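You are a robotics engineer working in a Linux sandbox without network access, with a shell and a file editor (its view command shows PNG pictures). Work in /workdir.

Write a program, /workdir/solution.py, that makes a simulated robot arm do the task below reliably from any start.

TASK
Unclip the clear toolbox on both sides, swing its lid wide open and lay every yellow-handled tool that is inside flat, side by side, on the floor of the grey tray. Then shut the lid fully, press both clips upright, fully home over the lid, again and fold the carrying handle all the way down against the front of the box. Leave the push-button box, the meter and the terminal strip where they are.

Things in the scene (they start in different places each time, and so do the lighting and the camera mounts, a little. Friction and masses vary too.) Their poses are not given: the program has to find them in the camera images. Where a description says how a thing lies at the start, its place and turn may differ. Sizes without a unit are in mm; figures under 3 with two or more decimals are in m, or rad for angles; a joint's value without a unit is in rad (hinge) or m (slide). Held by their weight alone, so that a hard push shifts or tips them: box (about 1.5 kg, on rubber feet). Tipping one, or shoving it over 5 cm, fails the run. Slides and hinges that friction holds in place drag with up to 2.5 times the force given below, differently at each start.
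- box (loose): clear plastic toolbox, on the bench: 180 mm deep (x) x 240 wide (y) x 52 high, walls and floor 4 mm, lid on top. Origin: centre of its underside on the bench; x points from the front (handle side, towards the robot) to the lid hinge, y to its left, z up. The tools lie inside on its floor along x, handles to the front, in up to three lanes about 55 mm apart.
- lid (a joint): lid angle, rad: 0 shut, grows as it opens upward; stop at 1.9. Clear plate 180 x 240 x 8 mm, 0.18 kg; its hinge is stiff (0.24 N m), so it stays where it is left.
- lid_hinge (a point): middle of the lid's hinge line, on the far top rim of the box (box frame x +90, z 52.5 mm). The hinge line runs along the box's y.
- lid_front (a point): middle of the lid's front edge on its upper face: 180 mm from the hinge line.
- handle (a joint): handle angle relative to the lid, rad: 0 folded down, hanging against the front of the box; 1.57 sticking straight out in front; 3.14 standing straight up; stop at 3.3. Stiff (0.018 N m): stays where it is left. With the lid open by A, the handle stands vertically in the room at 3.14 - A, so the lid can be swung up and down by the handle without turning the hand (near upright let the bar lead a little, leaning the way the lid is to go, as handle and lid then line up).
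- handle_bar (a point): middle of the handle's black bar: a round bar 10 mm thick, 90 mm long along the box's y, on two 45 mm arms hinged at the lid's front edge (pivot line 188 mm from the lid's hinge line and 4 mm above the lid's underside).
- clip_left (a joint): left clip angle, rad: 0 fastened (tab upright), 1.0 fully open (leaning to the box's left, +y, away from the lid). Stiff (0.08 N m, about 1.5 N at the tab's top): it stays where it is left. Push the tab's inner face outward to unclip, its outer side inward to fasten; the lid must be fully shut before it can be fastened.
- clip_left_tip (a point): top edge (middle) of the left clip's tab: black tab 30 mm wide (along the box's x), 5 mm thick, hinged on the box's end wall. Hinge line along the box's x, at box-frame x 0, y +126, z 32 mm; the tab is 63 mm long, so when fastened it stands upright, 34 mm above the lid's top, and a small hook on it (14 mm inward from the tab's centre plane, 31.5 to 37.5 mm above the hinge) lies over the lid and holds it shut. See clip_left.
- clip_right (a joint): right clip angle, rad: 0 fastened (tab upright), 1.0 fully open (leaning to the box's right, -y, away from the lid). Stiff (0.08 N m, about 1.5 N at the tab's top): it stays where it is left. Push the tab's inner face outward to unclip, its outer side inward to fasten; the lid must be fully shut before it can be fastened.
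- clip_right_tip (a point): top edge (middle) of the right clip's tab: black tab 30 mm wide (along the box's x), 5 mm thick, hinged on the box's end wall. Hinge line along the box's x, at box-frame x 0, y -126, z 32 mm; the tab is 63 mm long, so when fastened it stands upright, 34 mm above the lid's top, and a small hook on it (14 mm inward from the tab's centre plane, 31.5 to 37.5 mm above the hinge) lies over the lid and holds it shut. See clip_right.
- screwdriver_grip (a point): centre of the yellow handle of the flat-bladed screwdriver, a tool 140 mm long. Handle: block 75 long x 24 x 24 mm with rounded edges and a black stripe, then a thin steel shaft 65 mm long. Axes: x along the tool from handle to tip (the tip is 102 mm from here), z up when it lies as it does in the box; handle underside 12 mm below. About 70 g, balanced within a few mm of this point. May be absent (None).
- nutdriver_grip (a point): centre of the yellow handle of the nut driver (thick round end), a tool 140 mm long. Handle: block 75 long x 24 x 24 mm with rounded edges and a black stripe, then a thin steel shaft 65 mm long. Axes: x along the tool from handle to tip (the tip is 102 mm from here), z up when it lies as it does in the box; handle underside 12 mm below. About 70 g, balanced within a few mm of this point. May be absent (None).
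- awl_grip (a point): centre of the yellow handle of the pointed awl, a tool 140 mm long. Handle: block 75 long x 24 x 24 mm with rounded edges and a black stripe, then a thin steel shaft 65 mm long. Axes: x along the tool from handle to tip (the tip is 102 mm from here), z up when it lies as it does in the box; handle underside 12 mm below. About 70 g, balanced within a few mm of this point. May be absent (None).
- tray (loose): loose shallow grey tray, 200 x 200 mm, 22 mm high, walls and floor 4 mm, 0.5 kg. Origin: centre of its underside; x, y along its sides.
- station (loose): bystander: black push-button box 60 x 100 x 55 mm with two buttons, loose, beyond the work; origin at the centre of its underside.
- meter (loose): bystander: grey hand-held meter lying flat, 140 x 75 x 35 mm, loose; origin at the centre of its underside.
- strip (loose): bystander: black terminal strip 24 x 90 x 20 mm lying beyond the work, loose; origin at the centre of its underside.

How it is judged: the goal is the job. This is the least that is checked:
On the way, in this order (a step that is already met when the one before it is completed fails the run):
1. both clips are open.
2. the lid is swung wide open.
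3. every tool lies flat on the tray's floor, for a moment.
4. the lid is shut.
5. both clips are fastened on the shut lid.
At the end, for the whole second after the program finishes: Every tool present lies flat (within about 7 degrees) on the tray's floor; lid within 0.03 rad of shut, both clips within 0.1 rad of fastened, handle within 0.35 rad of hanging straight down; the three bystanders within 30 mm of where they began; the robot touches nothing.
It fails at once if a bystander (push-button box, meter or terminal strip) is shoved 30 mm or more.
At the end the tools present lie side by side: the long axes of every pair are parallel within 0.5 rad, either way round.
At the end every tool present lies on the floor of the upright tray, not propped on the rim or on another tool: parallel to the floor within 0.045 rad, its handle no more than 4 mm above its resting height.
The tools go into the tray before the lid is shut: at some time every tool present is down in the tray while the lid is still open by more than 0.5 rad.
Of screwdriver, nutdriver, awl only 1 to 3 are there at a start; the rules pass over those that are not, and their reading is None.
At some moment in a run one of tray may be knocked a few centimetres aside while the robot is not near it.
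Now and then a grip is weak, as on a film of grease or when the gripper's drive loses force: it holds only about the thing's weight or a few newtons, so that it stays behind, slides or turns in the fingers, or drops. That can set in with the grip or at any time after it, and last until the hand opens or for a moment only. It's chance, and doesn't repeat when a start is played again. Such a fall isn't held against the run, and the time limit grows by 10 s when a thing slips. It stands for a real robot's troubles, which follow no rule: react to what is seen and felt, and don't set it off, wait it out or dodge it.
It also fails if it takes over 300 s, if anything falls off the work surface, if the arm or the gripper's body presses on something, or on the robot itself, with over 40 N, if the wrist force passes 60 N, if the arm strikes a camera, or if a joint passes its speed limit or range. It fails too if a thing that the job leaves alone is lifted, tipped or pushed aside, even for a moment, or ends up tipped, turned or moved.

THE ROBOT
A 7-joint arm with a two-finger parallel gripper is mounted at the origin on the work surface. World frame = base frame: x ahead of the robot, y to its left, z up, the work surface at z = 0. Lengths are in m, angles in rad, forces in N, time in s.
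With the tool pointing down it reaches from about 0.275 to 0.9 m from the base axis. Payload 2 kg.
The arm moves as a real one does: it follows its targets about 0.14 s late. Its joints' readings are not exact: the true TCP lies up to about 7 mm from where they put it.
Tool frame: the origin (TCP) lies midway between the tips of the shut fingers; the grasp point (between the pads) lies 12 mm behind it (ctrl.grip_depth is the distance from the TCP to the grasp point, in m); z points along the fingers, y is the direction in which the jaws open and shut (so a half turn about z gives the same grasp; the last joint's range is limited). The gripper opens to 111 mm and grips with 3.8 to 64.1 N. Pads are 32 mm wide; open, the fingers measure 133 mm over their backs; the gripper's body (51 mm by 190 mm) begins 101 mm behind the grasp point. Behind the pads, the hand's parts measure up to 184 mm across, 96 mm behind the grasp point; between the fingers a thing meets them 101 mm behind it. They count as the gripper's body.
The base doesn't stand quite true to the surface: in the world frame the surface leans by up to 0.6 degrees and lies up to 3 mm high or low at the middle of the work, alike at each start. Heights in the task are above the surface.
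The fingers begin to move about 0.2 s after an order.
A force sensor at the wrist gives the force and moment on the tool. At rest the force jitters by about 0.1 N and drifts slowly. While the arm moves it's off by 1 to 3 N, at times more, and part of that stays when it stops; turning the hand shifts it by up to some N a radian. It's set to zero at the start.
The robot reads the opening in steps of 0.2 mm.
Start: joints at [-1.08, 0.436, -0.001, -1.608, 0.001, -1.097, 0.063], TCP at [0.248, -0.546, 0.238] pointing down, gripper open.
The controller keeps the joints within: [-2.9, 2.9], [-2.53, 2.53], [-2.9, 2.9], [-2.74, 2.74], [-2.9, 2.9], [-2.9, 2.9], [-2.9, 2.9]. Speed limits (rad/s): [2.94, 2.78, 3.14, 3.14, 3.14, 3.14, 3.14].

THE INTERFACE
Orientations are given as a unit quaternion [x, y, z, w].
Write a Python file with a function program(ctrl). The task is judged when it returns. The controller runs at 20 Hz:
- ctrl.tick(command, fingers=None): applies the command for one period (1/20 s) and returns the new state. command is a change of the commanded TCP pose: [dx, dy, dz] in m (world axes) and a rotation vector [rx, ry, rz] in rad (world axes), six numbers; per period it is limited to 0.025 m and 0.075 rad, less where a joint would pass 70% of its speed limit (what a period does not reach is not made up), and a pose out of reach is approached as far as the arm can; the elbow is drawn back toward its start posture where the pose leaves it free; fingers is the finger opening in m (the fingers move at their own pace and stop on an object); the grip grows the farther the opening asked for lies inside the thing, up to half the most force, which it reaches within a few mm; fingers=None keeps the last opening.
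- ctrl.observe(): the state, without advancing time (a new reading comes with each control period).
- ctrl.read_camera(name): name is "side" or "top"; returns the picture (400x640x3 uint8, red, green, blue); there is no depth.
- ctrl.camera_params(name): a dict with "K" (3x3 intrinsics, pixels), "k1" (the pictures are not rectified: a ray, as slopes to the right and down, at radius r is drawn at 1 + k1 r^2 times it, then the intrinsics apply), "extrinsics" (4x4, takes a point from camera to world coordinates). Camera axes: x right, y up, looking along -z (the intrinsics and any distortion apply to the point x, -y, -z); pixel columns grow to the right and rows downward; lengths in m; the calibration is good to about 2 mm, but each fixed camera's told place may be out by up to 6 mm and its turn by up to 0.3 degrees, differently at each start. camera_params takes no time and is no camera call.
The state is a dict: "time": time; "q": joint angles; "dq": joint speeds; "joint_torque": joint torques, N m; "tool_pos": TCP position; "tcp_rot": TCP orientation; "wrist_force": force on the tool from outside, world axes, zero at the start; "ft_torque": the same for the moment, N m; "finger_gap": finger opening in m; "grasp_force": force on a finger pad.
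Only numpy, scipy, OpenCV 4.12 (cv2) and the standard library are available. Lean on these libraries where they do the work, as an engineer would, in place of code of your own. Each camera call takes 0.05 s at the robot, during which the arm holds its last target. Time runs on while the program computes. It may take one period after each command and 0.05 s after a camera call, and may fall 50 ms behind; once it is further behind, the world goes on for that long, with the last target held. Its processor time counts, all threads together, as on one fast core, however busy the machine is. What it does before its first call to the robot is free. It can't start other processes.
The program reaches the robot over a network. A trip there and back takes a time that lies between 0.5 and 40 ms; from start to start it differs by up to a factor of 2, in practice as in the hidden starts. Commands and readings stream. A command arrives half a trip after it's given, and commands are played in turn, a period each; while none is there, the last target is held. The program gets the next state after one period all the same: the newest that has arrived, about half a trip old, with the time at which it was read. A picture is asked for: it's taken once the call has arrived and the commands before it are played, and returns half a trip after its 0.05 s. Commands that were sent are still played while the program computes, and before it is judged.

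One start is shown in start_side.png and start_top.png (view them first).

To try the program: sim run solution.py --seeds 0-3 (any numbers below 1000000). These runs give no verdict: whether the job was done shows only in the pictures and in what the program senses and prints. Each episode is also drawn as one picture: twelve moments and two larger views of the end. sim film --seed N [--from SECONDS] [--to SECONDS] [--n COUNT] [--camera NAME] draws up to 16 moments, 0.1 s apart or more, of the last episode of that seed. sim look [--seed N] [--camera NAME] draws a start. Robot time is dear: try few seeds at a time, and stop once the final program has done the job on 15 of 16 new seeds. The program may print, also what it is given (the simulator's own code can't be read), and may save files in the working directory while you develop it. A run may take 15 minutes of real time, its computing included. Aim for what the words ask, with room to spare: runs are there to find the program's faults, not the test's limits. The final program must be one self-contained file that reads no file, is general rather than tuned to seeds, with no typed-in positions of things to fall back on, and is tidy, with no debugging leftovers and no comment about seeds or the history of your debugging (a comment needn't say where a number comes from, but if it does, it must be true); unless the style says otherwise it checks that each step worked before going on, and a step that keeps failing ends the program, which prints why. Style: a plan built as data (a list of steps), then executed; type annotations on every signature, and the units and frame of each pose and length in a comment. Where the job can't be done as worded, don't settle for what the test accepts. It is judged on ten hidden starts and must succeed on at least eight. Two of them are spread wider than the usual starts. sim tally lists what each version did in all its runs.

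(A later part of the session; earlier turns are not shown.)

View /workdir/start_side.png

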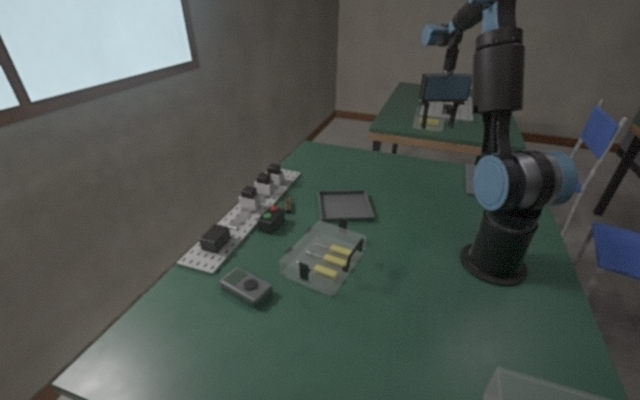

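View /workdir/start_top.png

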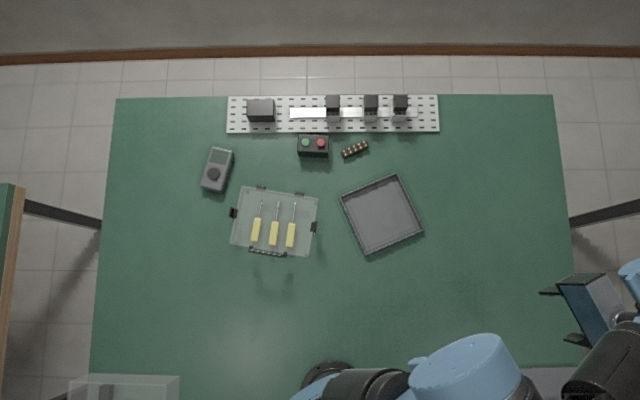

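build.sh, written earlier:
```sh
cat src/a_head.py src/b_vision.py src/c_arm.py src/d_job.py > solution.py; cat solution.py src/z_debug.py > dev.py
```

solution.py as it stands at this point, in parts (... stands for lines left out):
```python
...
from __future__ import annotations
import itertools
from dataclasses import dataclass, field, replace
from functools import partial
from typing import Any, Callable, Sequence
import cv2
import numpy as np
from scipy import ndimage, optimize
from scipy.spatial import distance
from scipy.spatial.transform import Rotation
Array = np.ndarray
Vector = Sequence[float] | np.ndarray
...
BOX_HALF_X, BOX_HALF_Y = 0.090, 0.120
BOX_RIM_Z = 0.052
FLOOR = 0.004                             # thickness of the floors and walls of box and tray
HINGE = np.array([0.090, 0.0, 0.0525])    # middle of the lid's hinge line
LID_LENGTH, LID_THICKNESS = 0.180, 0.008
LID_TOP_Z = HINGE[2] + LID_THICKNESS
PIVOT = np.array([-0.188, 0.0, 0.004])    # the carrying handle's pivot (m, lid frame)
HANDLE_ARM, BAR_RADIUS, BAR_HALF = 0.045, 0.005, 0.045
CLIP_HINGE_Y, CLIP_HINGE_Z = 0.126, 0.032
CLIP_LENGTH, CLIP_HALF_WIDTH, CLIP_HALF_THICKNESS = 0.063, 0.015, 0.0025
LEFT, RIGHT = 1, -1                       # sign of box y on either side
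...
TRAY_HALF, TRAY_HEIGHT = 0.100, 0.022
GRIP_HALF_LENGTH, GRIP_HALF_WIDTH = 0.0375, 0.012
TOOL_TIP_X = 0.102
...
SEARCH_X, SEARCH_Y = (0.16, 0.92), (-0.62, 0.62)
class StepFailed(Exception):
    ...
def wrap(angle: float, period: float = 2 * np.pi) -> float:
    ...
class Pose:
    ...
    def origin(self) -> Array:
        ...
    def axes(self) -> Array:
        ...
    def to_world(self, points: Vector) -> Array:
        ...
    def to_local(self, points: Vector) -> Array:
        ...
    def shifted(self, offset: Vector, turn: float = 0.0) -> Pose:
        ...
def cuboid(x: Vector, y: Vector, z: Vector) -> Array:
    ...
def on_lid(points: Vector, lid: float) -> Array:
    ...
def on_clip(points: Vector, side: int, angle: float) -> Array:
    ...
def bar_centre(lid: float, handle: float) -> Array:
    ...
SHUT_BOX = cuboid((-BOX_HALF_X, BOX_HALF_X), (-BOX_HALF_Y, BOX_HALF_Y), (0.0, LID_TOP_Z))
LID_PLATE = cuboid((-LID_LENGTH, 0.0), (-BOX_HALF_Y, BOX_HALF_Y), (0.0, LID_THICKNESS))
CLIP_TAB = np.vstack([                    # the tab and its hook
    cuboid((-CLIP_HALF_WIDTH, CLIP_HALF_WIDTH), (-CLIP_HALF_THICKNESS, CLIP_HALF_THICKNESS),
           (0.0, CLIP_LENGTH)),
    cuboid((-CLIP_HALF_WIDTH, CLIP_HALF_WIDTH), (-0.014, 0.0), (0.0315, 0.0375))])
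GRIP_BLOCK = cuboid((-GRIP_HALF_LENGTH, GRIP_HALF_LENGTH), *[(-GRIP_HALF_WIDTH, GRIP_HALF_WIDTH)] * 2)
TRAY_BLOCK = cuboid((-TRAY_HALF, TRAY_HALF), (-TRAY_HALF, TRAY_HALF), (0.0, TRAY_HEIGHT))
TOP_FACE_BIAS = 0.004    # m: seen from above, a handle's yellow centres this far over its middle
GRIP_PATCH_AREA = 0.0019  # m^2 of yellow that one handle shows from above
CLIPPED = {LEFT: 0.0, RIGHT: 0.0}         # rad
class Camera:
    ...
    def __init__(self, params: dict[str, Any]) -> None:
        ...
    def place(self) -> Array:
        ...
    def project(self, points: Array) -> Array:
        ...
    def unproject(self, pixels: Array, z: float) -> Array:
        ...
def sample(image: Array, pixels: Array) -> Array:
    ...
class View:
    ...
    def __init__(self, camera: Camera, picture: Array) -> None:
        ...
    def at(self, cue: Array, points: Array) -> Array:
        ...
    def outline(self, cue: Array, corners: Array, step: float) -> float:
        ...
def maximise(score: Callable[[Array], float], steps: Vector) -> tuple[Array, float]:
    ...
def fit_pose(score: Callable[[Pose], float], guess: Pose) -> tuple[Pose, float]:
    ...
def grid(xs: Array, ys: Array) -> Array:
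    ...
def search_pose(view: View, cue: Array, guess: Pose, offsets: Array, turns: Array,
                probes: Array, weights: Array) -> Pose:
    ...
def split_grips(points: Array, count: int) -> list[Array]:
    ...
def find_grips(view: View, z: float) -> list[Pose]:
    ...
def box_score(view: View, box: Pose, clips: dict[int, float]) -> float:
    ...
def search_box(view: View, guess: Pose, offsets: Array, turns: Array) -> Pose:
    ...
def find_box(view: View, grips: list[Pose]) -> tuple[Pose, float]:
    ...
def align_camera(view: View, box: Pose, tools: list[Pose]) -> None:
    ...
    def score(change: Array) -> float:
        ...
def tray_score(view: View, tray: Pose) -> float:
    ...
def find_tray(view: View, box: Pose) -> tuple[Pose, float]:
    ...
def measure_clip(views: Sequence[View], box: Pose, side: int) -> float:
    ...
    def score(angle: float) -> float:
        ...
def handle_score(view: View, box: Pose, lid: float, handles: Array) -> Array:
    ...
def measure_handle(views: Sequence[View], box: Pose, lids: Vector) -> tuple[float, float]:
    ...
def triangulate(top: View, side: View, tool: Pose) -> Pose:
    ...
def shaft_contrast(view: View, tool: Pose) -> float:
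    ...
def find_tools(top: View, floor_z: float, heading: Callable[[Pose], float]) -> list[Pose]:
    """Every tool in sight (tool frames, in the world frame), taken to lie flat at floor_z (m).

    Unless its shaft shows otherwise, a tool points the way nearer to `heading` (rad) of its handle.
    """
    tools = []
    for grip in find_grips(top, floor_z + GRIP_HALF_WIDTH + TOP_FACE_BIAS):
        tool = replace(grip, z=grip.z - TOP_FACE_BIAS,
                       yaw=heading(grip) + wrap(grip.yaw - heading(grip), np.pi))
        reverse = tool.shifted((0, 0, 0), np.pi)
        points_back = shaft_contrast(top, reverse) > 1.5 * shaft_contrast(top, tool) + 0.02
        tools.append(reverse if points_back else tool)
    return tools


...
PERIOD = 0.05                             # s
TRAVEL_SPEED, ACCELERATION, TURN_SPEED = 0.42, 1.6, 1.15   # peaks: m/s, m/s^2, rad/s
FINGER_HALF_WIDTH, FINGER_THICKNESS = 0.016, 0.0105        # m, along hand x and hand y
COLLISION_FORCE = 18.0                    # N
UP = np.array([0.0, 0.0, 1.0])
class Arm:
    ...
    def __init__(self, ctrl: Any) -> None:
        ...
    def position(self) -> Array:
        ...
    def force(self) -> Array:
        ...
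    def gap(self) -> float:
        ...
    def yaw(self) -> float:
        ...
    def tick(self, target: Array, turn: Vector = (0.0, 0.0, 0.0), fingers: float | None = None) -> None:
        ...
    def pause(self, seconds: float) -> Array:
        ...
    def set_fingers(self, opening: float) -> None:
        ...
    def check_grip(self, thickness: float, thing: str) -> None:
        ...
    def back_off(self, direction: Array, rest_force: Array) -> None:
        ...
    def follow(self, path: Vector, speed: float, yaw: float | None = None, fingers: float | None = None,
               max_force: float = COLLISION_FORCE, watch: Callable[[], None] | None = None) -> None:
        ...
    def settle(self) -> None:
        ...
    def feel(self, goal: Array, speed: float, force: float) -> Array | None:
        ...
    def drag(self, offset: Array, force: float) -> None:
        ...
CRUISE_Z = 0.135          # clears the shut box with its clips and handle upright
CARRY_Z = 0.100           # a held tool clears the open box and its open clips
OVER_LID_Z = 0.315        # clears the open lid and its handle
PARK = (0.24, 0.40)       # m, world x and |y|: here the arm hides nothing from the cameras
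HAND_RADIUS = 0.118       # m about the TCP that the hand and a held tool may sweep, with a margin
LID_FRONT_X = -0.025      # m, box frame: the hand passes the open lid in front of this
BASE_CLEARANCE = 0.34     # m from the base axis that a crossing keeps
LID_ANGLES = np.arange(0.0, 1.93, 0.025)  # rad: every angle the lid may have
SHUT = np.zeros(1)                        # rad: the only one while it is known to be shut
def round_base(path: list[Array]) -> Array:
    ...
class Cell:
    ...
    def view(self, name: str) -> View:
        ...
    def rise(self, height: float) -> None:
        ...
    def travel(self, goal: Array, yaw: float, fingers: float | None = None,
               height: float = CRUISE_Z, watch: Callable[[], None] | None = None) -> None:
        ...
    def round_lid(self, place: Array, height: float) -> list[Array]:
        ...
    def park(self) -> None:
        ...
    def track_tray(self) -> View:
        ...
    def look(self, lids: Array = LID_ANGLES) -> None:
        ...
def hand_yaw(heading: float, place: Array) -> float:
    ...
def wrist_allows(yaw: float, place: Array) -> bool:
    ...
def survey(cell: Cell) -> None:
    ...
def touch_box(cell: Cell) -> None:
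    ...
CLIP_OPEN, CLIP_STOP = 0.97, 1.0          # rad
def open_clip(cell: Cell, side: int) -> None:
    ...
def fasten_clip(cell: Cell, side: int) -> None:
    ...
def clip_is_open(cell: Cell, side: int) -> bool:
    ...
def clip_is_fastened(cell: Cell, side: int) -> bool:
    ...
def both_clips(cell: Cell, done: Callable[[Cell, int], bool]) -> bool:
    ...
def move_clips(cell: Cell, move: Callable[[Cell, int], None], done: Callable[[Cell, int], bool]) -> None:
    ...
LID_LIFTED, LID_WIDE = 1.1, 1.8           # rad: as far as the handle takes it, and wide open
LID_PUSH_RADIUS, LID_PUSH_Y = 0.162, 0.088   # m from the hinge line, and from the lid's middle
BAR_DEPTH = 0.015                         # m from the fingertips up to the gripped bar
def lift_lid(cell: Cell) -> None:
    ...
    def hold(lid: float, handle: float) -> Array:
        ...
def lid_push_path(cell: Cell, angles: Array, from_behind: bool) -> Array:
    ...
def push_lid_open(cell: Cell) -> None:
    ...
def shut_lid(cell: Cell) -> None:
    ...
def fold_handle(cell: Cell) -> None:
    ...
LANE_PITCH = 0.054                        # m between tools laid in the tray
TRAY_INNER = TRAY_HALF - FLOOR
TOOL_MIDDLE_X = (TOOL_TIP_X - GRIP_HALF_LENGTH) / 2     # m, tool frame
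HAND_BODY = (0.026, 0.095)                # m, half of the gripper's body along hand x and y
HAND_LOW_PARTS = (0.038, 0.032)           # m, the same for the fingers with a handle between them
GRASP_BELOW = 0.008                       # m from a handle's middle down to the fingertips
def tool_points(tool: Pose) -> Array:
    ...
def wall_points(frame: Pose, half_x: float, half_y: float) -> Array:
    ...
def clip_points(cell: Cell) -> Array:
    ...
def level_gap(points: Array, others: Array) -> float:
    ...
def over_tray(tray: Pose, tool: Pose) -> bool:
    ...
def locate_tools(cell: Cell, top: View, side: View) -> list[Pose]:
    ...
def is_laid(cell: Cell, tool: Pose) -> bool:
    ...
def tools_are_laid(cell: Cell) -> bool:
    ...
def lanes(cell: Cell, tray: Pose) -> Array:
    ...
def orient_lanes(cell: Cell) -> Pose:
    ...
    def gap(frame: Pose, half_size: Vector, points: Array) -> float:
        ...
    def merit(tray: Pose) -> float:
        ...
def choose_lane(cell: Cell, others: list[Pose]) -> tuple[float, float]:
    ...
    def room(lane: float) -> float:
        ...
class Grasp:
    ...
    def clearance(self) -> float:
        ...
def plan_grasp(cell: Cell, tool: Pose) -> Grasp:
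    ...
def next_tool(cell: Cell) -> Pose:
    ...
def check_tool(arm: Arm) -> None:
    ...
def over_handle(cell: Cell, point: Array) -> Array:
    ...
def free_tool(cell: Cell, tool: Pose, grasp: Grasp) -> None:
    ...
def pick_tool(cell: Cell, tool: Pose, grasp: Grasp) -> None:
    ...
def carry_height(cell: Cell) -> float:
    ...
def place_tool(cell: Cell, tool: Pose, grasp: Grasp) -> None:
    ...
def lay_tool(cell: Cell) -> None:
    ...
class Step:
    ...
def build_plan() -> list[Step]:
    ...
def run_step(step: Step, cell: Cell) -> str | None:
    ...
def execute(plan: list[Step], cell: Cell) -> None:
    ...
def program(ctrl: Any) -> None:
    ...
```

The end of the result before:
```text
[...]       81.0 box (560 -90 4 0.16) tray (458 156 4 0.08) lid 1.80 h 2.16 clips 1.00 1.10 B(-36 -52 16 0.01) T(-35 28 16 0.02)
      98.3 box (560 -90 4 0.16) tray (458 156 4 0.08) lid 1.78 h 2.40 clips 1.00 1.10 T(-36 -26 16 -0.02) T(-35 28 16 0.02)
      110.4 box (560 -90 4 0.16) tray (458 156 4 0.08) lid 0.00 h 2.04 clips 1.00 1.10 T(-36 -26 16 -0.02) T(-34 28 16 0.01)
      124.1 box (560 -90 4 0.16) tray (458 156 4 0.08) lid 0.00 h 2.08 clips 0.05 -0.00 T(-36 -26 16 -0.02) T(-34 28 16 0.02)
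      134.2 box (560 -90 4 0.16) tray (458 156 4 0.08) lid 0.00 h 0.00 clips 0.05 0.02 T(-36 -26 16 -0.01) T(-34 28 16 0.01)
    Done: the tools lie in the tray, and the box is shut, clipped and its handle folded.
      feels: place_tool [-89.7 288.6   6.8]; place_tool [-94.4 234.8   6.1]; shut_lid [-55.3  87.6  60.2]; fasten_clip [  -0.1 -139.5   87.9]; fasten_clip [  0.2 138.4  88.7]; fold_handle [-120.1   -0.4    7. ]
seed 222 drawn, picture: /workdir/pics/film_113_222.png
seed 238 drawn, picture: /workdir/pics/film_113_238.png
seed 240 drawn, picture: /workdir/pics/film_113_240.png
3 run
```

```bash
cd /workdir; python3 an.py 0.360201 | grep -E "tool|lid"; sed -i 's/1.5 \* shaft_contrast(top, tool) + 0.02/1.5 * shaft_contrast(top, tool) + 0.01/' src/b_vision.py; sh build.sh; sed -n '1,/^# -* the cell/p' solution.py; awk 'length>110{print FNR": "length}' solution.py; wc -l solution.py
```

```text
lift_lid       28.9-36.8 [-1.94 -4.34 -8.13] [3.18 1.77 1.33] dq [0.49 0.17 0.15 0.23 0.07 0.33 1.43] q7 1.1
push_lid_open  39.3-43.4 [-3.58 -1.84 -1.65] [2.82 1.79 1.43] dq [0.8  0.33 0.3  0.49 0.14 0.31 0.92] q7 1.1
pick_tool      45.6-52.4 [-2.34 -2.05 -2.21] [2.1  1.58 1.99] dq [0.76 0.38 0.27 0.19 0.1  0.51 0.8 ] q7 1.1
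place_tool     52.7-59.8 [-3.88 -2.97 -1.33] [ 1.99  3.75 25.3 ] dq [0.75 0.46 0.25 0.82 0.16 0.33 0.54] q7 0.7
pick_tool      63.0-71.0 [-1.26 -1.86 -2.29] [2.11 1.82 2.56] dq [0.96 0.38 0.23 0.59 0.1  0.5  1.21] q7 1.0
place_tool     71.3-78.6 [-3.96 -3.3  -1.02] [ 2.56  3.15 22.9 ] dq [0.67 0.53 0.27 0.94 0.18 0.4  0.62] q7 0.8
pick_tool      82.0-90.1 [-1.18 -2.36 -1.87] [0.96 2.87 1.82] dq [0.99 0.4  0.25 0.67 0.1  0.47 1.3 ] q7 1.0
place_tool     90.4-97.5 [-4.05 -3.21 -1.66] [ 3.15  2.7  10.42] dq [0.7  0.58 0.25 1.03 0.16 0.47 0.53] q7 0.8
shut_lid       101.4-111.0 [-3.83 -1.29 -2.25] [ 2.47  1.91 24.63] dq [0.7  0.58 0.38 0.55 0.11 0.96 0.88] q7 1.2
"""Unclip and open a toolbox, lay its tools in a tray, then shut it, clip it and fold its handle.

The job is the list of steps made by build_plan(); execute() runs each step until its check holds.

Units: metres, radians, newtons and seconds, unless a comment says pixels (px).
Frames:
  world  the robot's base frame, as the arm's own readings give it.
  box    origin under the middle of the box; x towards the lid's hinge, y to the left, z up.
  lid    origin on the hinge line, axes as the box's while the lid is shut.
  tray   origin under the middle of the tray; x and y along its sides.
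  tool   origin in the middle of a yellow handle; x towards the tool's tip.
"""
from __future__ import annotations

import itertools
from dataclasses import dataclass, field, replace
from functools import partial
from typing import Any, Callable, Sequence

import cv2
import numpy as np
from scipy import ndimage, optimize
from scipy.spatial import distance
from scipy.spatial.transform import Rotation

Array = np.ndarray
Vector = Sequence[float] | np.ndarray

# The box (m, box frame; angles in rad).
BOX_HALF_X, BOX_HALF_Y = 0.090, 0.120
BOX_RIM_Z = 0.052
FLOOR = 0.004                             # thickness of the floors and walls of box and tray
HINGE = np.array([0.090, 0.0, 0.0525])    # middle of the lid's hinge line
LID_LENGTH, LID_THICKNESS = 0.180, 0.008
LID_TOP_Z = HINGE[2] + LID_THICKNESS
PIVOT = np.array([-0.188, 0.0, 0.004])    # the carrying handle's pivot (m, lid frame)
HANDLE_ARM, BAR_RADIUS, BAR_HALF = 0.045, 0.005, 0.045
CLIP_HINGE_Y, CLIP_HINGE_Z = 0.126, 0.032
CLIP_LENGTH, CLIP_HALF_WIDTH, CLIP_HALF_THICKNESS = 0.063, 0.015, 0.0025
LEFT, RIGHT = 1, -1                       # sign of box y on either side

# The tray (m, tray frame) and the tools (m, tool frame).
TRAY_HALF, TRAY_HEIGHT = 0.100, 0.022
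GRIP_HALF_LENGTH, GRIP_HALF_WIDTH = 0.0375, 0.012
TOOL_TIP_X = 0.102

# The bench area that is searched for things (m, world frame).
SEARCH_X, SEARCH_Y = (0.16, 0.92), (-0.62, 0.62)


class StepFailed(Exception):
    """One try at a step went wrong; the message says how."""


# ---------------------------------------------------------------- geometry

def wrap(angle: float, period: float = 2 * np.pi) -> float:
    """The angle (rad) brought to within half a period of zero."""
    return (angle + period / 2) % period - period / 2


@dataclass(frozen=True)
class Pose:
    """A level frame: its origin (m) and its turn about z (rad), both in the world frame."""
    x: float
    y: float
    z: float
    yaw: float

    @property
    def origin(self) -> Array:
        return np.array([self.x, self.y, self.z])

    @property
    def axes(self) -> Array:
        c, s = np.cos(self.yaw), np.sin(self.yaw)
        return np.array([[c, -s, 0.0], [s, c, 0.0], [0.0, 0.0, 1.0]])

    def to_world(self, points: Vector) -> Array:
        """Points (m) from this frame to the world frame."""
        return np.asarray(points) @ self.axes.T + self.origin

    def to_local(self, points: Vector) -> Array:
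        """Points (m) from the world frame to this frame."""
        return (np.asarray(points) - self.origin) @ self.axes

    def shifted(self, offset: Vector, turn: float = 0.0) -> Pose:
        """This frame moved by an offset (m, its own axes) and turned (rad)."""
        return Pose(*self.to_world(offset), self.yaw + turn)


def cuboid(x: Vector, y: Vector, z: Vector) -> Array:
    """The eight corners of a block, from its two bounds along each axis."""
    return np.array(list(itertools.product(x, y, z)))


def on_lid(points: Vector, lid: float) -> Array:
    """Points (m) from the lid frame to the box frame, with the lid open by `lid` (rad)."""
    c, s = np.cos(lid), np.sin(lid)
    return HINGE + np.asarray(points) @ np.array([[c, 0.0, -s], [0.0, 1.0, 0.0], [s, 0.0, c]])


def on_clip(points: Vector, side: int, angle: float) -> Array:
    """Points (m; along the hinge, outward, up the tab) to the box frame, at a clip angle (rad)."""
    c, s = np.cos(angle), np.sin(angle)
    turned = np.asarray(points) @ np.array([[1.0, 0.0, 0.0], [0.0, c, -s], [0.0, s, c]])
    return (turned + [0.0, CLIP_HINGE_Y, CLIP_HINGE_Z]) * [1, side, 1]


def bar_centre(lid: float, handle: float) -> Array:
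    """Middle of the handle's bar (m, box frame) at a lid angle and a handle angle (rad)."""
    return on_lid(PIVOT - HANDLE_ARM * np.array([np.sin(handle), 0.0, np.cos(handle)]), lid)


SHUT_BOX = cuboid((-BOX_HALF_X, BOX_HALF_X), (-BOX_HALF_Y, BOX_HALF_Y), (0.0, LID_TOP_Z))
LID_PLATE = cuboid((-LID_LENGTH, 0.0), (-BOX_HALF_Y, BOX_HALF_Y), (0.0, LID_THICKNESS))
CLIP_TAB = np.vstack([                    # the tab and its hook
    cuboid((-CLIP_HALF_WIDTH, CLIP_HALF_WIDTH), (-CLIP_HALF_THICKNESS, CLIP_HALF_THICKNESS),
           (0.0, CLIP_LENGTH)),
    cuboid((-CLIP_HALF_WIDTH, CLIP_HALF_WIDTH), (-0.014, 0.0), (0.0315, 0.0375))])
GRIP_BLOCK = cuboid((-GRIP_HALF_LENGTH, GRIP_HALF_LENGTH), *[(-GRIP_HALF_WIDTH, GRIP_HALF_WIDTH)] * 2)
TRAY_BLOCK = cuboid((-TRAY_HALF, TRAY_HALF), (-TRAY_HALF, TRAY_HALF), (0.0, TRAY_HEIGHT))


# ---------------------------------------------------------------- seeing

TOP_FACE_BIAS = 0.004    # m: seen from above, a handle's yellow centres this far over its middle
GRIP_PATCH_AREA = 0.0019  # m^2 of yellow that one handle shows from above
CLIPPED = {LEFT: 0.0, RIGHT: 0.0}         # rad


class Camera:
    """A fixed camera. `shift` (m, world axes) corrects the place it is told to be at."""

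    def __init__(self, params: dict[str, Any]) -> None:
        self.matrix = np.array(params["K"], float)
        self.k1 = float(params["k1"])
        extrinsics = np.array(params["extrinsics"], float)
        self.axes = extrinsics[:3, :3] * [1, -1, -1]     # right, down and ahead (world axes)
        self.told_place = extrinsics[:3, 3]              # m, world frame
        self.shift = np.zeros(3)

    @property
    def place(self) -> Array:
        return self.told_place + self.shift

    def project(self, points: Array) -> Array:
        """Pixels (column, row) of points (m, world frame)."""
        local = (points - self.place) @ self.axes
        slopes = local[..., :2] / local[..., 2:]
        slopes = slopes * (1 + self.k1 * np.sum(slopes ** 2, axis=-1, keepdims=True))
        return slopes * np.diag(self.matrix)[:2] + self.matrix[:2, 2]

    def unproject(self, pixels: Array, z: float) -> Array:
        """Points (m, world frame) at height z (m) that are seen at pixels (column, row)."""
        slopes = cv2.undistortPoints(np.asarray(pixels, float).reshape(-1, 1, 2), self.matrix,
                                     np.array([self.k1, 0.0, 0.0, 0.0])).reshape(-1, 2)
        rays = np.column_stack([slopes, np.ones(len(slopes))]) @ self.axes.T
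        return self.place + rays * ((z - self.place[2]) / rays[:, 2:])


def sample(image: Array, pixels: Array) -> Array:
    """An image's values at fractional pixels (column, row)."""
    return ndimage.map_coordinates(image, [pixels[..., 1], pixels[..., 0]], order=1, mode="nearest")


class View:
    """One camera's picture, as cue images that depend little on the lighting."""

    def __init__(self, camera: Camera, picture: Array) -> None:
        self.camera = camera
        smooth = cv2.GaussianBlur(picture.astype(np.float32), (0, 0), 0.6)
        red, green, blue = cv2.split(smooth)
        level = (red + green + blue) / 3 + 10
        self.pale = np.log((red + blue) / 2 + 10)        # clear plastic pales the green bench
        self.grey = ((red + blue) / 2 - green) / level   # about 0 on grey, negative on green
        self.yellow_light = np.minimum(red, green) - blue
        self.yellow = self.yellow_light / level
        self.light = np.log(level)
        self.dark = cv2.morphologyEx(self.light, cv2.MORPH_BLACKHAT, np.ones((15, 15), np.uint8))

    def at(self, cue: Array, points: Array) -> Array:
        """A cue's values where points (m, world frame) are seen."""
        return sample(cue, self.camera.project(points))

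    def outline(self, cue: Array, corners: Array, step: float) -> float:
        """How much (-1 to 1) a cue is higher just inside a convex body's outline than outside.

        `corners` are in m, world frame; `step` is the rise of the cue that counts as a clear edge.
        """
        pixels = self.camera.project(corners)
        hull = pixels[cv2.convexHull(pixels.astype(np.float32), returnPoints=False)[:, 0]]
        sides = np.roll(hull, -1, axis=0) - hull
        lengths = np.linalg.norm(sides, axis=1)
        inward = (sides[:, ::-1] * [-1, 1] / lengths[:, None])[:, None]
        edge = hull[:, None] + sides[:, None] * ((np.arange(24) + 0.5) / 24)[:, None]
        inside, outside = sample(cue, np.stack([edge + inward, edge - inward]))
        return float(np.average(np.tanh((inside - outside) / step).mean(axis=1), weights=lengths))


def maximise(score: Callable[[Array], float], steps: Vector) -> tuple[Array, float]:
    """The best parameters near zero and their score; `steps` sets each parameter's scale."""
    size = len(steps)
    simplex = np.vstack([np.zeros(size), np.eye(size)])
    result = optimize.minimize(lambda u: -score(u * steps), simplex[0], method="Nelder-Mead",
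                               options={"initial_simplex": simplex, "xatol": 0.03, "fatol": 1e-3})
    return result.x * steps, -result.fun


def fit_pose(score: Callable[[Pose], float], guess: Pose) -> tuple[Pose, float]:
    """The best-scoring pose (world frame) near a guess, at the same height, and its score."""
    change, best = maximise(lambda u: score(guess.shifted((u[0], u[1], 0.0), u[2])),
                            (0.004, 0.004, 0.03))
    return guess.shifted((change[0], change[1], 0.0), change[2]), best


def grid(xs: Array, ys: Array) -> Array:
    """All points (x, y, 0) of a level grid, indexed by x and then y."""
    return np.stack(np.meshgrid(xs, ys, [0.0], indexing="ij"), axis=-1)[:, :, 0]


def search_pose(view: View, cue: Array, guess: Pose, offsets: Array, turns: Array,
                probes: Array, weights: Array) -> Pose:
    """The pose, among offsets (m) and turns (rad) of a guess, whose probes (m) score the most."""
    shifts = offsets.reshape(-1, 3)
    places = guess.to_world(shifts)[:, None]
    scores = [view.at(cue, places + probes @ guess.shifted((0, 0, 0), turn).axes.T) @ weights
              for turn in turns]
    turn, place = np.unravel_index(np.argmax(scores), np.shape(scores))
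    return guess.shifted(shifts[place], turns[turn])


def split_grips(points: Array, count: int) -> list[Array]:
    """Share the points (m, world x and y) of one yellow patch out among handles that touch."""
    remaining, groups = points, []
    for _ in range(count):
        best_score, best = -np.inf, None
        for yaw in np.arange(0.0, np.pi, np.pi / 30):
            local = remaining @ Pose(0, 0, 0, yaw).axes[:2, :2]
            reach = (np.abs(local[::2, None] - local) - (GRIP_HALF_LENGTH, GRIP_HALF_WIDTH)).max(axis=-1)
            scores = np.sum(reach < 0.001, axis=1) - 0.5 * np.sum((reach > 0.001) & (reach < 0.007), axis=1)
            if scores.max() > best_score:
                best_score, best = scores.max(), reach[scores.argmax()] < 0.002
        groups.append(remaining[best])
        remaining = remaining[~best]
        if len(remaining) < 30:
            break
    return groups


def find_grips(view: View, z: float) -> list[Pose]:
    """The yellow handles (world frame) if their middles are at height z (m); yaw is modulo pi."""
    mask = cv2.morphologyEx((view.yellow > 0.12).astype(np.uint8), cv2.MORPH_OPEN, np.ones((3, 3)))
    labels, count = ndimage.label(mask)
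    groups = []
    for label in range(1, count + 1):
        blob = labels == label
        blob &= view.yellow_light > 0.5 * np.percentile(view.yellow_light[blob], 80)
        core = ndimage.binary_erosion(blob)
        if not 15 < core.sum() < 1000 or view.dark[core].mean() > 0.8 * view.yellow[core].mean():
            continue                                     # the wrong size, or brass screws set in black
        rows, columns = np.nonzero(blob)
        points = view.camera.unproject(np.column_stack([columns, rows]), z)[:, :2]
        x, y = points.mean(axis=0)
        if SEARCH_X[0] < x < SEARCH_X[1] and SEARCH_Y[0] < y < SEARCH_Y[1]:
            pixel = (view.camera.place[2] - z) / view.camera.matrix[0, 0]        # m
            handles = round(len(points) * pixel ** 2 / GRIP_PATCH_AREA)
            groups += split_grips(points, handles) if handles > 1 else [points]
    grips = []
    for points in groups:
        variances, directions = np.linalg.eigh(np.cov(points.T))
        width, length = np.sqrt(12 * np.abs(variances))
        if 0.04 < length < 0.11 and 0.013 < width < 0.05:
            grips.append(Pose(*points.mean(axis=0), z, wrap(np.arctan2(*directions[::-1, 1]), np.pi)))
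    return grips


def box_score(view: View, box: Pose, clips: dict[int, float]) -> float:
    """How well the shut box at a pose (world frame) with these clip angles (rad) fits a view."""
    tabs = [view.outline(view.dark, box.to_world(on_clip(CLIP_TAB, side, angle)), 0.4)
            for side, angle in clips.items()]
    corners = box.to_world(SHUT_BOX)
    return (0.7 * view.outline(view.pale, corners, 0.15) + 0.3 * view.outline(view.grey, corners, 0.04)
            + 0.1 * sum(tabs))


def search_box(view: View, guess: Pose, offsets: Array, turns: Array) -> Pose:
    """A rough pose (world frame) of the shut, clipped box, from its black clips and hinges."""
    tabs = [(x, side * (CLIP_HINGE_Y - 0.002), z) for side in (LEFT, RIGHT)
            for x in (-0.01, 0.0, 0.01) for z in (0.067, 0.085)]
    knuckles = [(HINGE[0] + 0.004, side * y, LID_TOP_Z - 0.004) for side in (LEFT, RIGHT)
                for y in (0.05, 0.06, 0.07)]
    beside_tabs = [(x, side * CLIP_HINGE_Y, 0.075) for side in (LEFT, RIGHT) for x in (-0.026, 0.026)]
    beside_knuckles = [(HINGE[0] + 0.004, y, LID_TOP_Z - 0.004) for y in (-0.09, -0.03, 0.03, 0.09)]
    black, clear = tabs + knuckles, beside_tabs + beside_knuckles
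    weights = np.array([1 / len(black)] * len(black) + [-1 / len(clear)] * len(clear))
    return search_pose(view, np.minimum(view.dark, 0.7), guess, offsets, turns,
                       np.array(black + clear), weights)


def find_box(view: View, grips: list[Pose]) -> tuple[Pose, float]:
    """The shut, clipped box (world frame) around the yellow handles, and its score."""
    guess = Pose(*np.mean([(g.x, g.y) for g in grips], axis=0), 0.0, np.mean([g.yaw for g in grips]))
    offsets = grid(np.arange(0.0, 0.065, 0.003), np.arange(-0.081, 0.082, 0.003))
    rough = search_box(view, guess, offsets, np.arange(-0.21, 0.22, 0.03))
    return fit_pose(lambda box: box_score(view, box, CLIPPED), rough)


def align_camera(view: View, box: Pose, tools: list[Pose]) -> None:
    """Shift a camera until it sees the shut, clipped box and its tools at their poses (world frame)."""
    camera = view.camera
    span = np.arange(-0.03, 0.031, 0.003)
    camera.shift += box.origin - search_box(view, box, grid(span, span), np.zeros(1)).origin
    across = camera.axes[:, :2]

    def score(change: Array) -> float:
        offset = across @ change
        grips = [view.outline(view.yellow, tool.to_world(GRIP_BLOCK) + offset, 0.08) for tool in tools]
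        return box_score(view, Pose(*(box.origin + offset), box.yaw), CLIPPED) + float(np.mean(grips))

    camera.shift -= across @ maximise(score, (0.004, 0.004))[0]


def tray_score(view: View, tray: Pose) -> float:
    """How well the tray at a pose (world frame) fits a view."""
    return view.outline(view.grey, tray.to_world(TRAY_BLOCK), 0.08)


def find_tray(view: View, box: Pose) -> tuple[Pose, float]:
    """The tray (world frame) and its score: the best grey square on green, clear of the box."""
    cell = 0.004                                         # m, of the map of the bench
    points = grid(np.arange(*SEARCH_X, cell), np.arange(*SEARCH_Y, cell)) + [0, 0, box.z]
    grey = np.minimum(view.at(view.grey, points + [0, 0, TRAY_HEIGHT / 2]), 0.0)
    clear_of_box = np.linalg.norm(points - box.origin, axis=-1) > BOX_HALF_X + 0.8 * TRAY_HALF
    span = np.arange(-40, 41) * cell
    candidates = []
    for yaw in np.arange(0.0, np.pi / 2, np.pi / 36):
        edges = []
        for quarter in range(4):
            local = Pose(0, 0, 0, yaw + quarter * np.pi / 2).to_local(grid(span, span))
            beyond, beside = local[..., 0] - TRAY_HALF, np.abs(local[..., 1]) < TRAY_HALF
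            kernel = -np.sign(beyond) * (beside & (np.abs(beyond) < 0.016))
            kernel = np.where(kernel > 0, 1 / np.sum(kernel > 0), kernel / np.sum(kernel < 0))
            edges.append(cv2.filter2D(grey, -1, kernel, borderType=cv2.BORDER_REPLICATE))
        scores = np.where(clear_of_box, np.sqrt(np.maximum(edges, 0.0)).sum(axis=0), -1.0)
        candidates.append((scores.max(), Pose(*points.reshape(-1, 3)[scores.argmax()], yaw)))
    return fit_pose(partial(tray_score, view), max(candidates, key=lambda c: c[0])[1])


def measure_clip(views: Sequence[View], box: Pose, side: int) -> float:
    """A clip's angle (rad). Its glossy tab may be as bright as the bench, so its greyness counts too."""
    def score(angle: float) -> float:
        tab = box.to_world(on_clip(CLIP_TAB, side, angle))
        return sum(view.outline(view.dark, tab, 0.5) + view.outline(view.grey, tab, 0.08) for view in views)

    return float(max(np.arange(-0.1, 1.11, 0.025), key=score))


def handle_score(view: View, box: Pose, lid: float, handles: Array) -> Array:
    """How much the bar and its arms show as dark lines, at a lid angle and each handle angle (rad)."""
    pivot = on_lid(PIVOT, lid)
    bars = np.array([bar_centre(lid, handle) for handle in handles])[:, None]
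    across = np.array([0.0, BAR_HALF, 0.0])
    lines = ((bars - across, bars + across, 16), (pivot - across, bars - across, 8),
             (pivot + across, bars + across, 8))
    pixels, aside = [], []
    for start, end, count in lines:
        line = view.camera.project(box.to_world(start + (end - start) * np.linspace(0.1, 0.95, count)[:, None]))
        along = np.gradient(line, axis=1)
        pixels.append(line)
        aside.append(3.0 * along[..., ::-1] * [-1, 1] / (np.linalg.norm(along, axis=-1, keepdims=True) + 1e-9))
    pixels, aside = np.hstack(pixels), np.hstack(aside)
    flanks = np.minimum(sample(view.light, pixels + aside), sample(view.light, pixels - aside))
    evidence = (0.5 * np.tanh((flanks - sample(view.light, pixels)) / 0.4)
                + np.tanh(sample(view.dark, pixels) / 0.4) - 0.45)
    crowding = np.array([np.exp(-distance.cdist(p, p, "sqeuclidean") / 8).sum(axis=1) for p in pixels])
    return 0.3 * np.sum(evidence / crowding, axis=1)     # parts that overlap in the picture count once


def measure_handle(views: Sequence[View], box: Pose, lids: Vector) -> tuple[float, float]:
    """The lid's angle, one of `lids`, and the handle's angle (rad)."""
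    handles = np.arange(0.0, 3.33, 0.04)
    scores = np.array([
        sum(handle_score(v, box, lid, handles)
            + v.outline(v.pale, box.to_world(on_lid(LID_PLATE, lid)), 0.1) for v in views)
        for lid in lids])
    row, column = np.unravel_index(scores.argmax(), scores.shape)
    return float(lids[row]), float(handles[column])


def triangulate(top: View, side: View, tool: Pose) -> Pose:
    """A tool that was taken to lie flat (world frame), raised if the side view shows it higher."""
    pixel = top.camera.project(tool.origin + [0.0, 0.0, TOP_FACE_BIAS])
    places = [top.camera.unproject(pixel, tool.z + TOP_FACE_BIAS + rise)[0] - [0.0, 0.0, TOP_FACE_BIAS]
              for rise in np.arange(0.0, 0.066, 0.003)]
    inside = grid(np.linspace(-0.03, 0.03, 7), np.array([-0.006, 0.006])).reshape(-1, 3) @ tool.axes.T
    scores = np.array([side.at(side.yellow, place + inside).mean() for place in places])
    if scores.max() < 0.1 or scores[0] > 0.6 * scores.max():
        return tool
    return Pose(*places[scores.argmax()], tool.yaw)


def shaft_contrast(view: View, tool: Pose) -> float:
    """How clearly a thin steel shaft shows ahead of a handle at a pose (world frame)."""
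    best = 0.0
    for turn in np.linspace(-0.08, 0.08, 5):
        strip = grid(np.linspace(0.046, 0.090, 12), np.array([-0.007, 0.0, 0.007]))
        right, middle, left = view.at(view.light, tool.shifted((0, 0, 0), turn).to_world(strip)).T
        ridge = np.maximum(middle - np.maximum(left, right), np.minimum(left, right) - middle)
        best = max(best, float(np.mean(np.maximum(ridge, 0.0))))
    return best


def find_tools(top: View, floor_z: float, heading: Callable[[Pose], float]) -> list[Pose]:
    """Every tool in sight (tool frames, in the world frame), taken to lie flat at floor_z (m).

    Unless its shaft shows otherwise, a tool points the way nearer to `heading` (rad) of its handle.
    """
    tools = []
    for grip in find_grips(top, floor_z + GRIP_HALF_WIDTH + TOP_FACE_BIAS):
        tool = replace(grip, z=grip.z - TOP_FACE_BIAS,
                       yaw=heading(grip) + wrap(grip.yaw - heading(grip), np.pi))
        reverse = tool.shifted((0, 0, 0), np.pi)
        points_back = shaft_contrast(top, reverse) > 1.5 * shaft_contrast(top, tool) + 0.01
        tools.append(reverse if points_back else tool)
    return tools


# ---------------------------------------------------------------- moving

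PERIOD = 0.05                             # s
TRAVEL_SPEED, ACCELERATION, TURN_SPEED = 0.42, 1.6, 1.15   # peaks: m/s, m/s^2, rad/s
FINGER_HALF_WIDTH, FINGER_THICKNESS = 0.016, 0.0105        # m, along hand x and hand y
COLLISION_FORCE = 18.0                    # N
UP = np.array([0.0, 0.0, 1.0])


class Arm:
    """The arm, its hand pointing down. Positions are the TCP's (m, world frame).

    Yaw (rad) is the heading of the hand's x axis in the world; the jaws move across that heading.
    """

    def __init__(self, ctrl: Any) -> None:
        self.ctrl = ctrl
        self.state = ctrl.observe()
        self.target = self.position
        self.attitude = Rotation.from_quat(self.state["tcp_rot"])

    @property
    def position(self) -> Array:
        return np.array(self.state["tool_pos"], float)

    @property
    def force(self) -> Array:
        return np.array(self.state["wrist_force"], float)

    @property
    def gap(self) -> float:
        return float(self.state["finger_gap"])

    @property
    def yaw(self) -> float:
        heading = self.attitude.apply([1.0, 0.0, 0.0])
        return float(np.arctan2(heading[1], heading[0]))

    def tick(self, target: Array, turn: Vector = (0.0, 0.0, 0.0), fingers: float | None = None) -> None:
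        """Command a position and a turn (rotation vector, world axes) for one period."""
        self.state = self.ctrl.tick(np.concatenate([target - self.target, turn]), fingers=fingers)
        self.target = np.array(target, float)
        self.attitude = Rotation.from_rotvec(turn) * self.attitude

    def pause(self, seconds: float) -> Array:
        """Hold still; returns the wrist force (N, world axes) at the end."""
        forces = []
        for _ in range(round(seconds / PERIOD)):
            self.tick(self.target)
            forces.append(self.force)
        return np.mean(forces[-3:], axis=0)

    def set_fingers(self, opening: float) -> None:
        """Move the fingers towards an opening (m) and wait until they stop."""
        self.tick(self.target, fingers=opening)
        self.pause(0.3)
        for _ in range(30):
            before = self.gap
            self.pause(2 * PERIOD)
            if abs(self.gap - before) < 0.0005:
                return

    def check_grip(self, thickness: float, thing: str) -> None:
        """Fail if the fingers have closed to half the thickness (m) of the thing they should hold."""
        if self.gap < thickness / 2:
            self.pause(0.4)
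            raise StepFailed(f"{thing} slipped from the fingers")

    def back_off(self, direction: Array, rest_force: Array) -> None:
        """Leave a contact along a unit vector until the force is back at rest_force (N, world axes)."""
        self.tick(self.position + 0.001 * direction)
        self.pause(0.15)
        for _ in range(12):
            if (self.force - rest_force) @ direction < 2.5:
                return
            self.tick(self.target + 0.0004 * direction)

    def follow(self, path: Vector, speed: float, yaw: float | None = None, fingers: float | None = None,
               max_force: float = COLLISION_FORCE, watch: Callable[[], None] | None = None) -> None:
        """Run smoothly through positions at up to `speed` (m/s), turning to `yaw` on the way.

        Fails if the wrist force changes by `max_force` (N), or if `watch`, called every period, does.
        """
        points = np.vstack([self.target, path])
        distances = np.concatenate([[0.0], np.cumsum(np.linalg.norm(np.diff(points, axis=0), axis=1))])
        turn = np.zeros(3)
        if yaw is not None:
            upright = Rotation.from_euler("xz", (np.pi, self.yaw)) * self.attitude.inv()
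            turn = upright.as_rotvec() + (yaw - self.yaw) * UP    # never through yaw = pi
        steady = max(distances[-1] / speed, np.linalg.norm(turn) / TURN_SPEED,
                     np.sqrt(distances[-1] / ACCELERATION), PERIOD)
        ramp = max(distances[-1] / steady / ACCELERATION, 0.2)
        shares = np.convolve(*(np.ones(int(np.ceil(t / PERIOD))) for t in (steady, ramp)))
        shares /= shares.sum()
        start_force = self.force
        for share, done in zip(shares, np.cumsum(shares)):
            target = [np.interp(done * distances[-1], distances, axis) for axis in points.T]
            self.tick(np.array(target), turn * share, fingers)
            push = self.force - start_force
            if np.linalg.norm(push) > max_force:
                self.back_off(push / np.linalg.norm(push), start_force)
                raise StepFailed(f"the hand met an unexpected {np.linalg.norm(push):.0f} N")
            if watch is not None:
                watch()

    def settle(self) -> None:
        """Wait for the hand to arrive, and make up for motion that the controller has cut short."""
        goal, yaw = self.target, self.yaw
        for _ in range(3):
            positions = []
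            for _ in range(20):
                self.pause(PERIOD)
                positions.append(self.position)
                attitude = Rotation.from_quat(self.state["tcp_rot"])
                if (np.linalg.norm(self.position - goal) < 0.0015
                        and (attitude * self.attitude.inv()).magnitude() < 0.015):
                    return
            self.target, self.attitude = np.mean(positions[-8:], axis=0), attitude
            self.follow([goal], 0.1, yaw)
        raise StepFailed(f"the arm cannot reach {np.round(goal, 3)}")

    def feel(self, goal: Array, speed: float, force: float) -> Array | None:
        """Creep straight towards a position until the hand meets a force (N) against it.

        Returns the position of that contact, or None if the way was free.
        """
        rest_force = self.pause(0.25)
        start = self.target
        length = np.linalg.norm(goal - start)
        direction = (goal - start) / length
        steps = np.arange(speed * PERIOD, length, speed * PERIOD)
        for distance in np.concatenate([steps, [length] * 5]):
            self.tick(start + direction * distance)
            push = self.force - rest_force
            if -push @ direction > force:
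                contact = self.position
                self.back_off(-direction, rest_force)
                return contact
            if np.linalg.norm(push) < 0.3 * force:
                rest_force += 0.1 * push                 # the sensor drifts as the arm moves
        return None

    def drag(self, offset: Array, force: float) -> None:
        """Move slowly by a level offset (m, world axes), pressing down with a force (N)."""
        rest_force = self.pause(0.25)
        steps = int(np.linalg.norm(offset) / (0.012 * PERIOD))
        for share in [0.0] * 15 + [1 / steps] * steps:
            excess = (self.force - rest_force)[2] - force
            self.tick(self.target + share * offset + np.clip(4e-5 * excess, -2e-4, 5e-4) * UP)


# ---------------------------------------------------------------- the cell: arm, cameras, what is known
368: 112
371: 111
1220 solution.py
```

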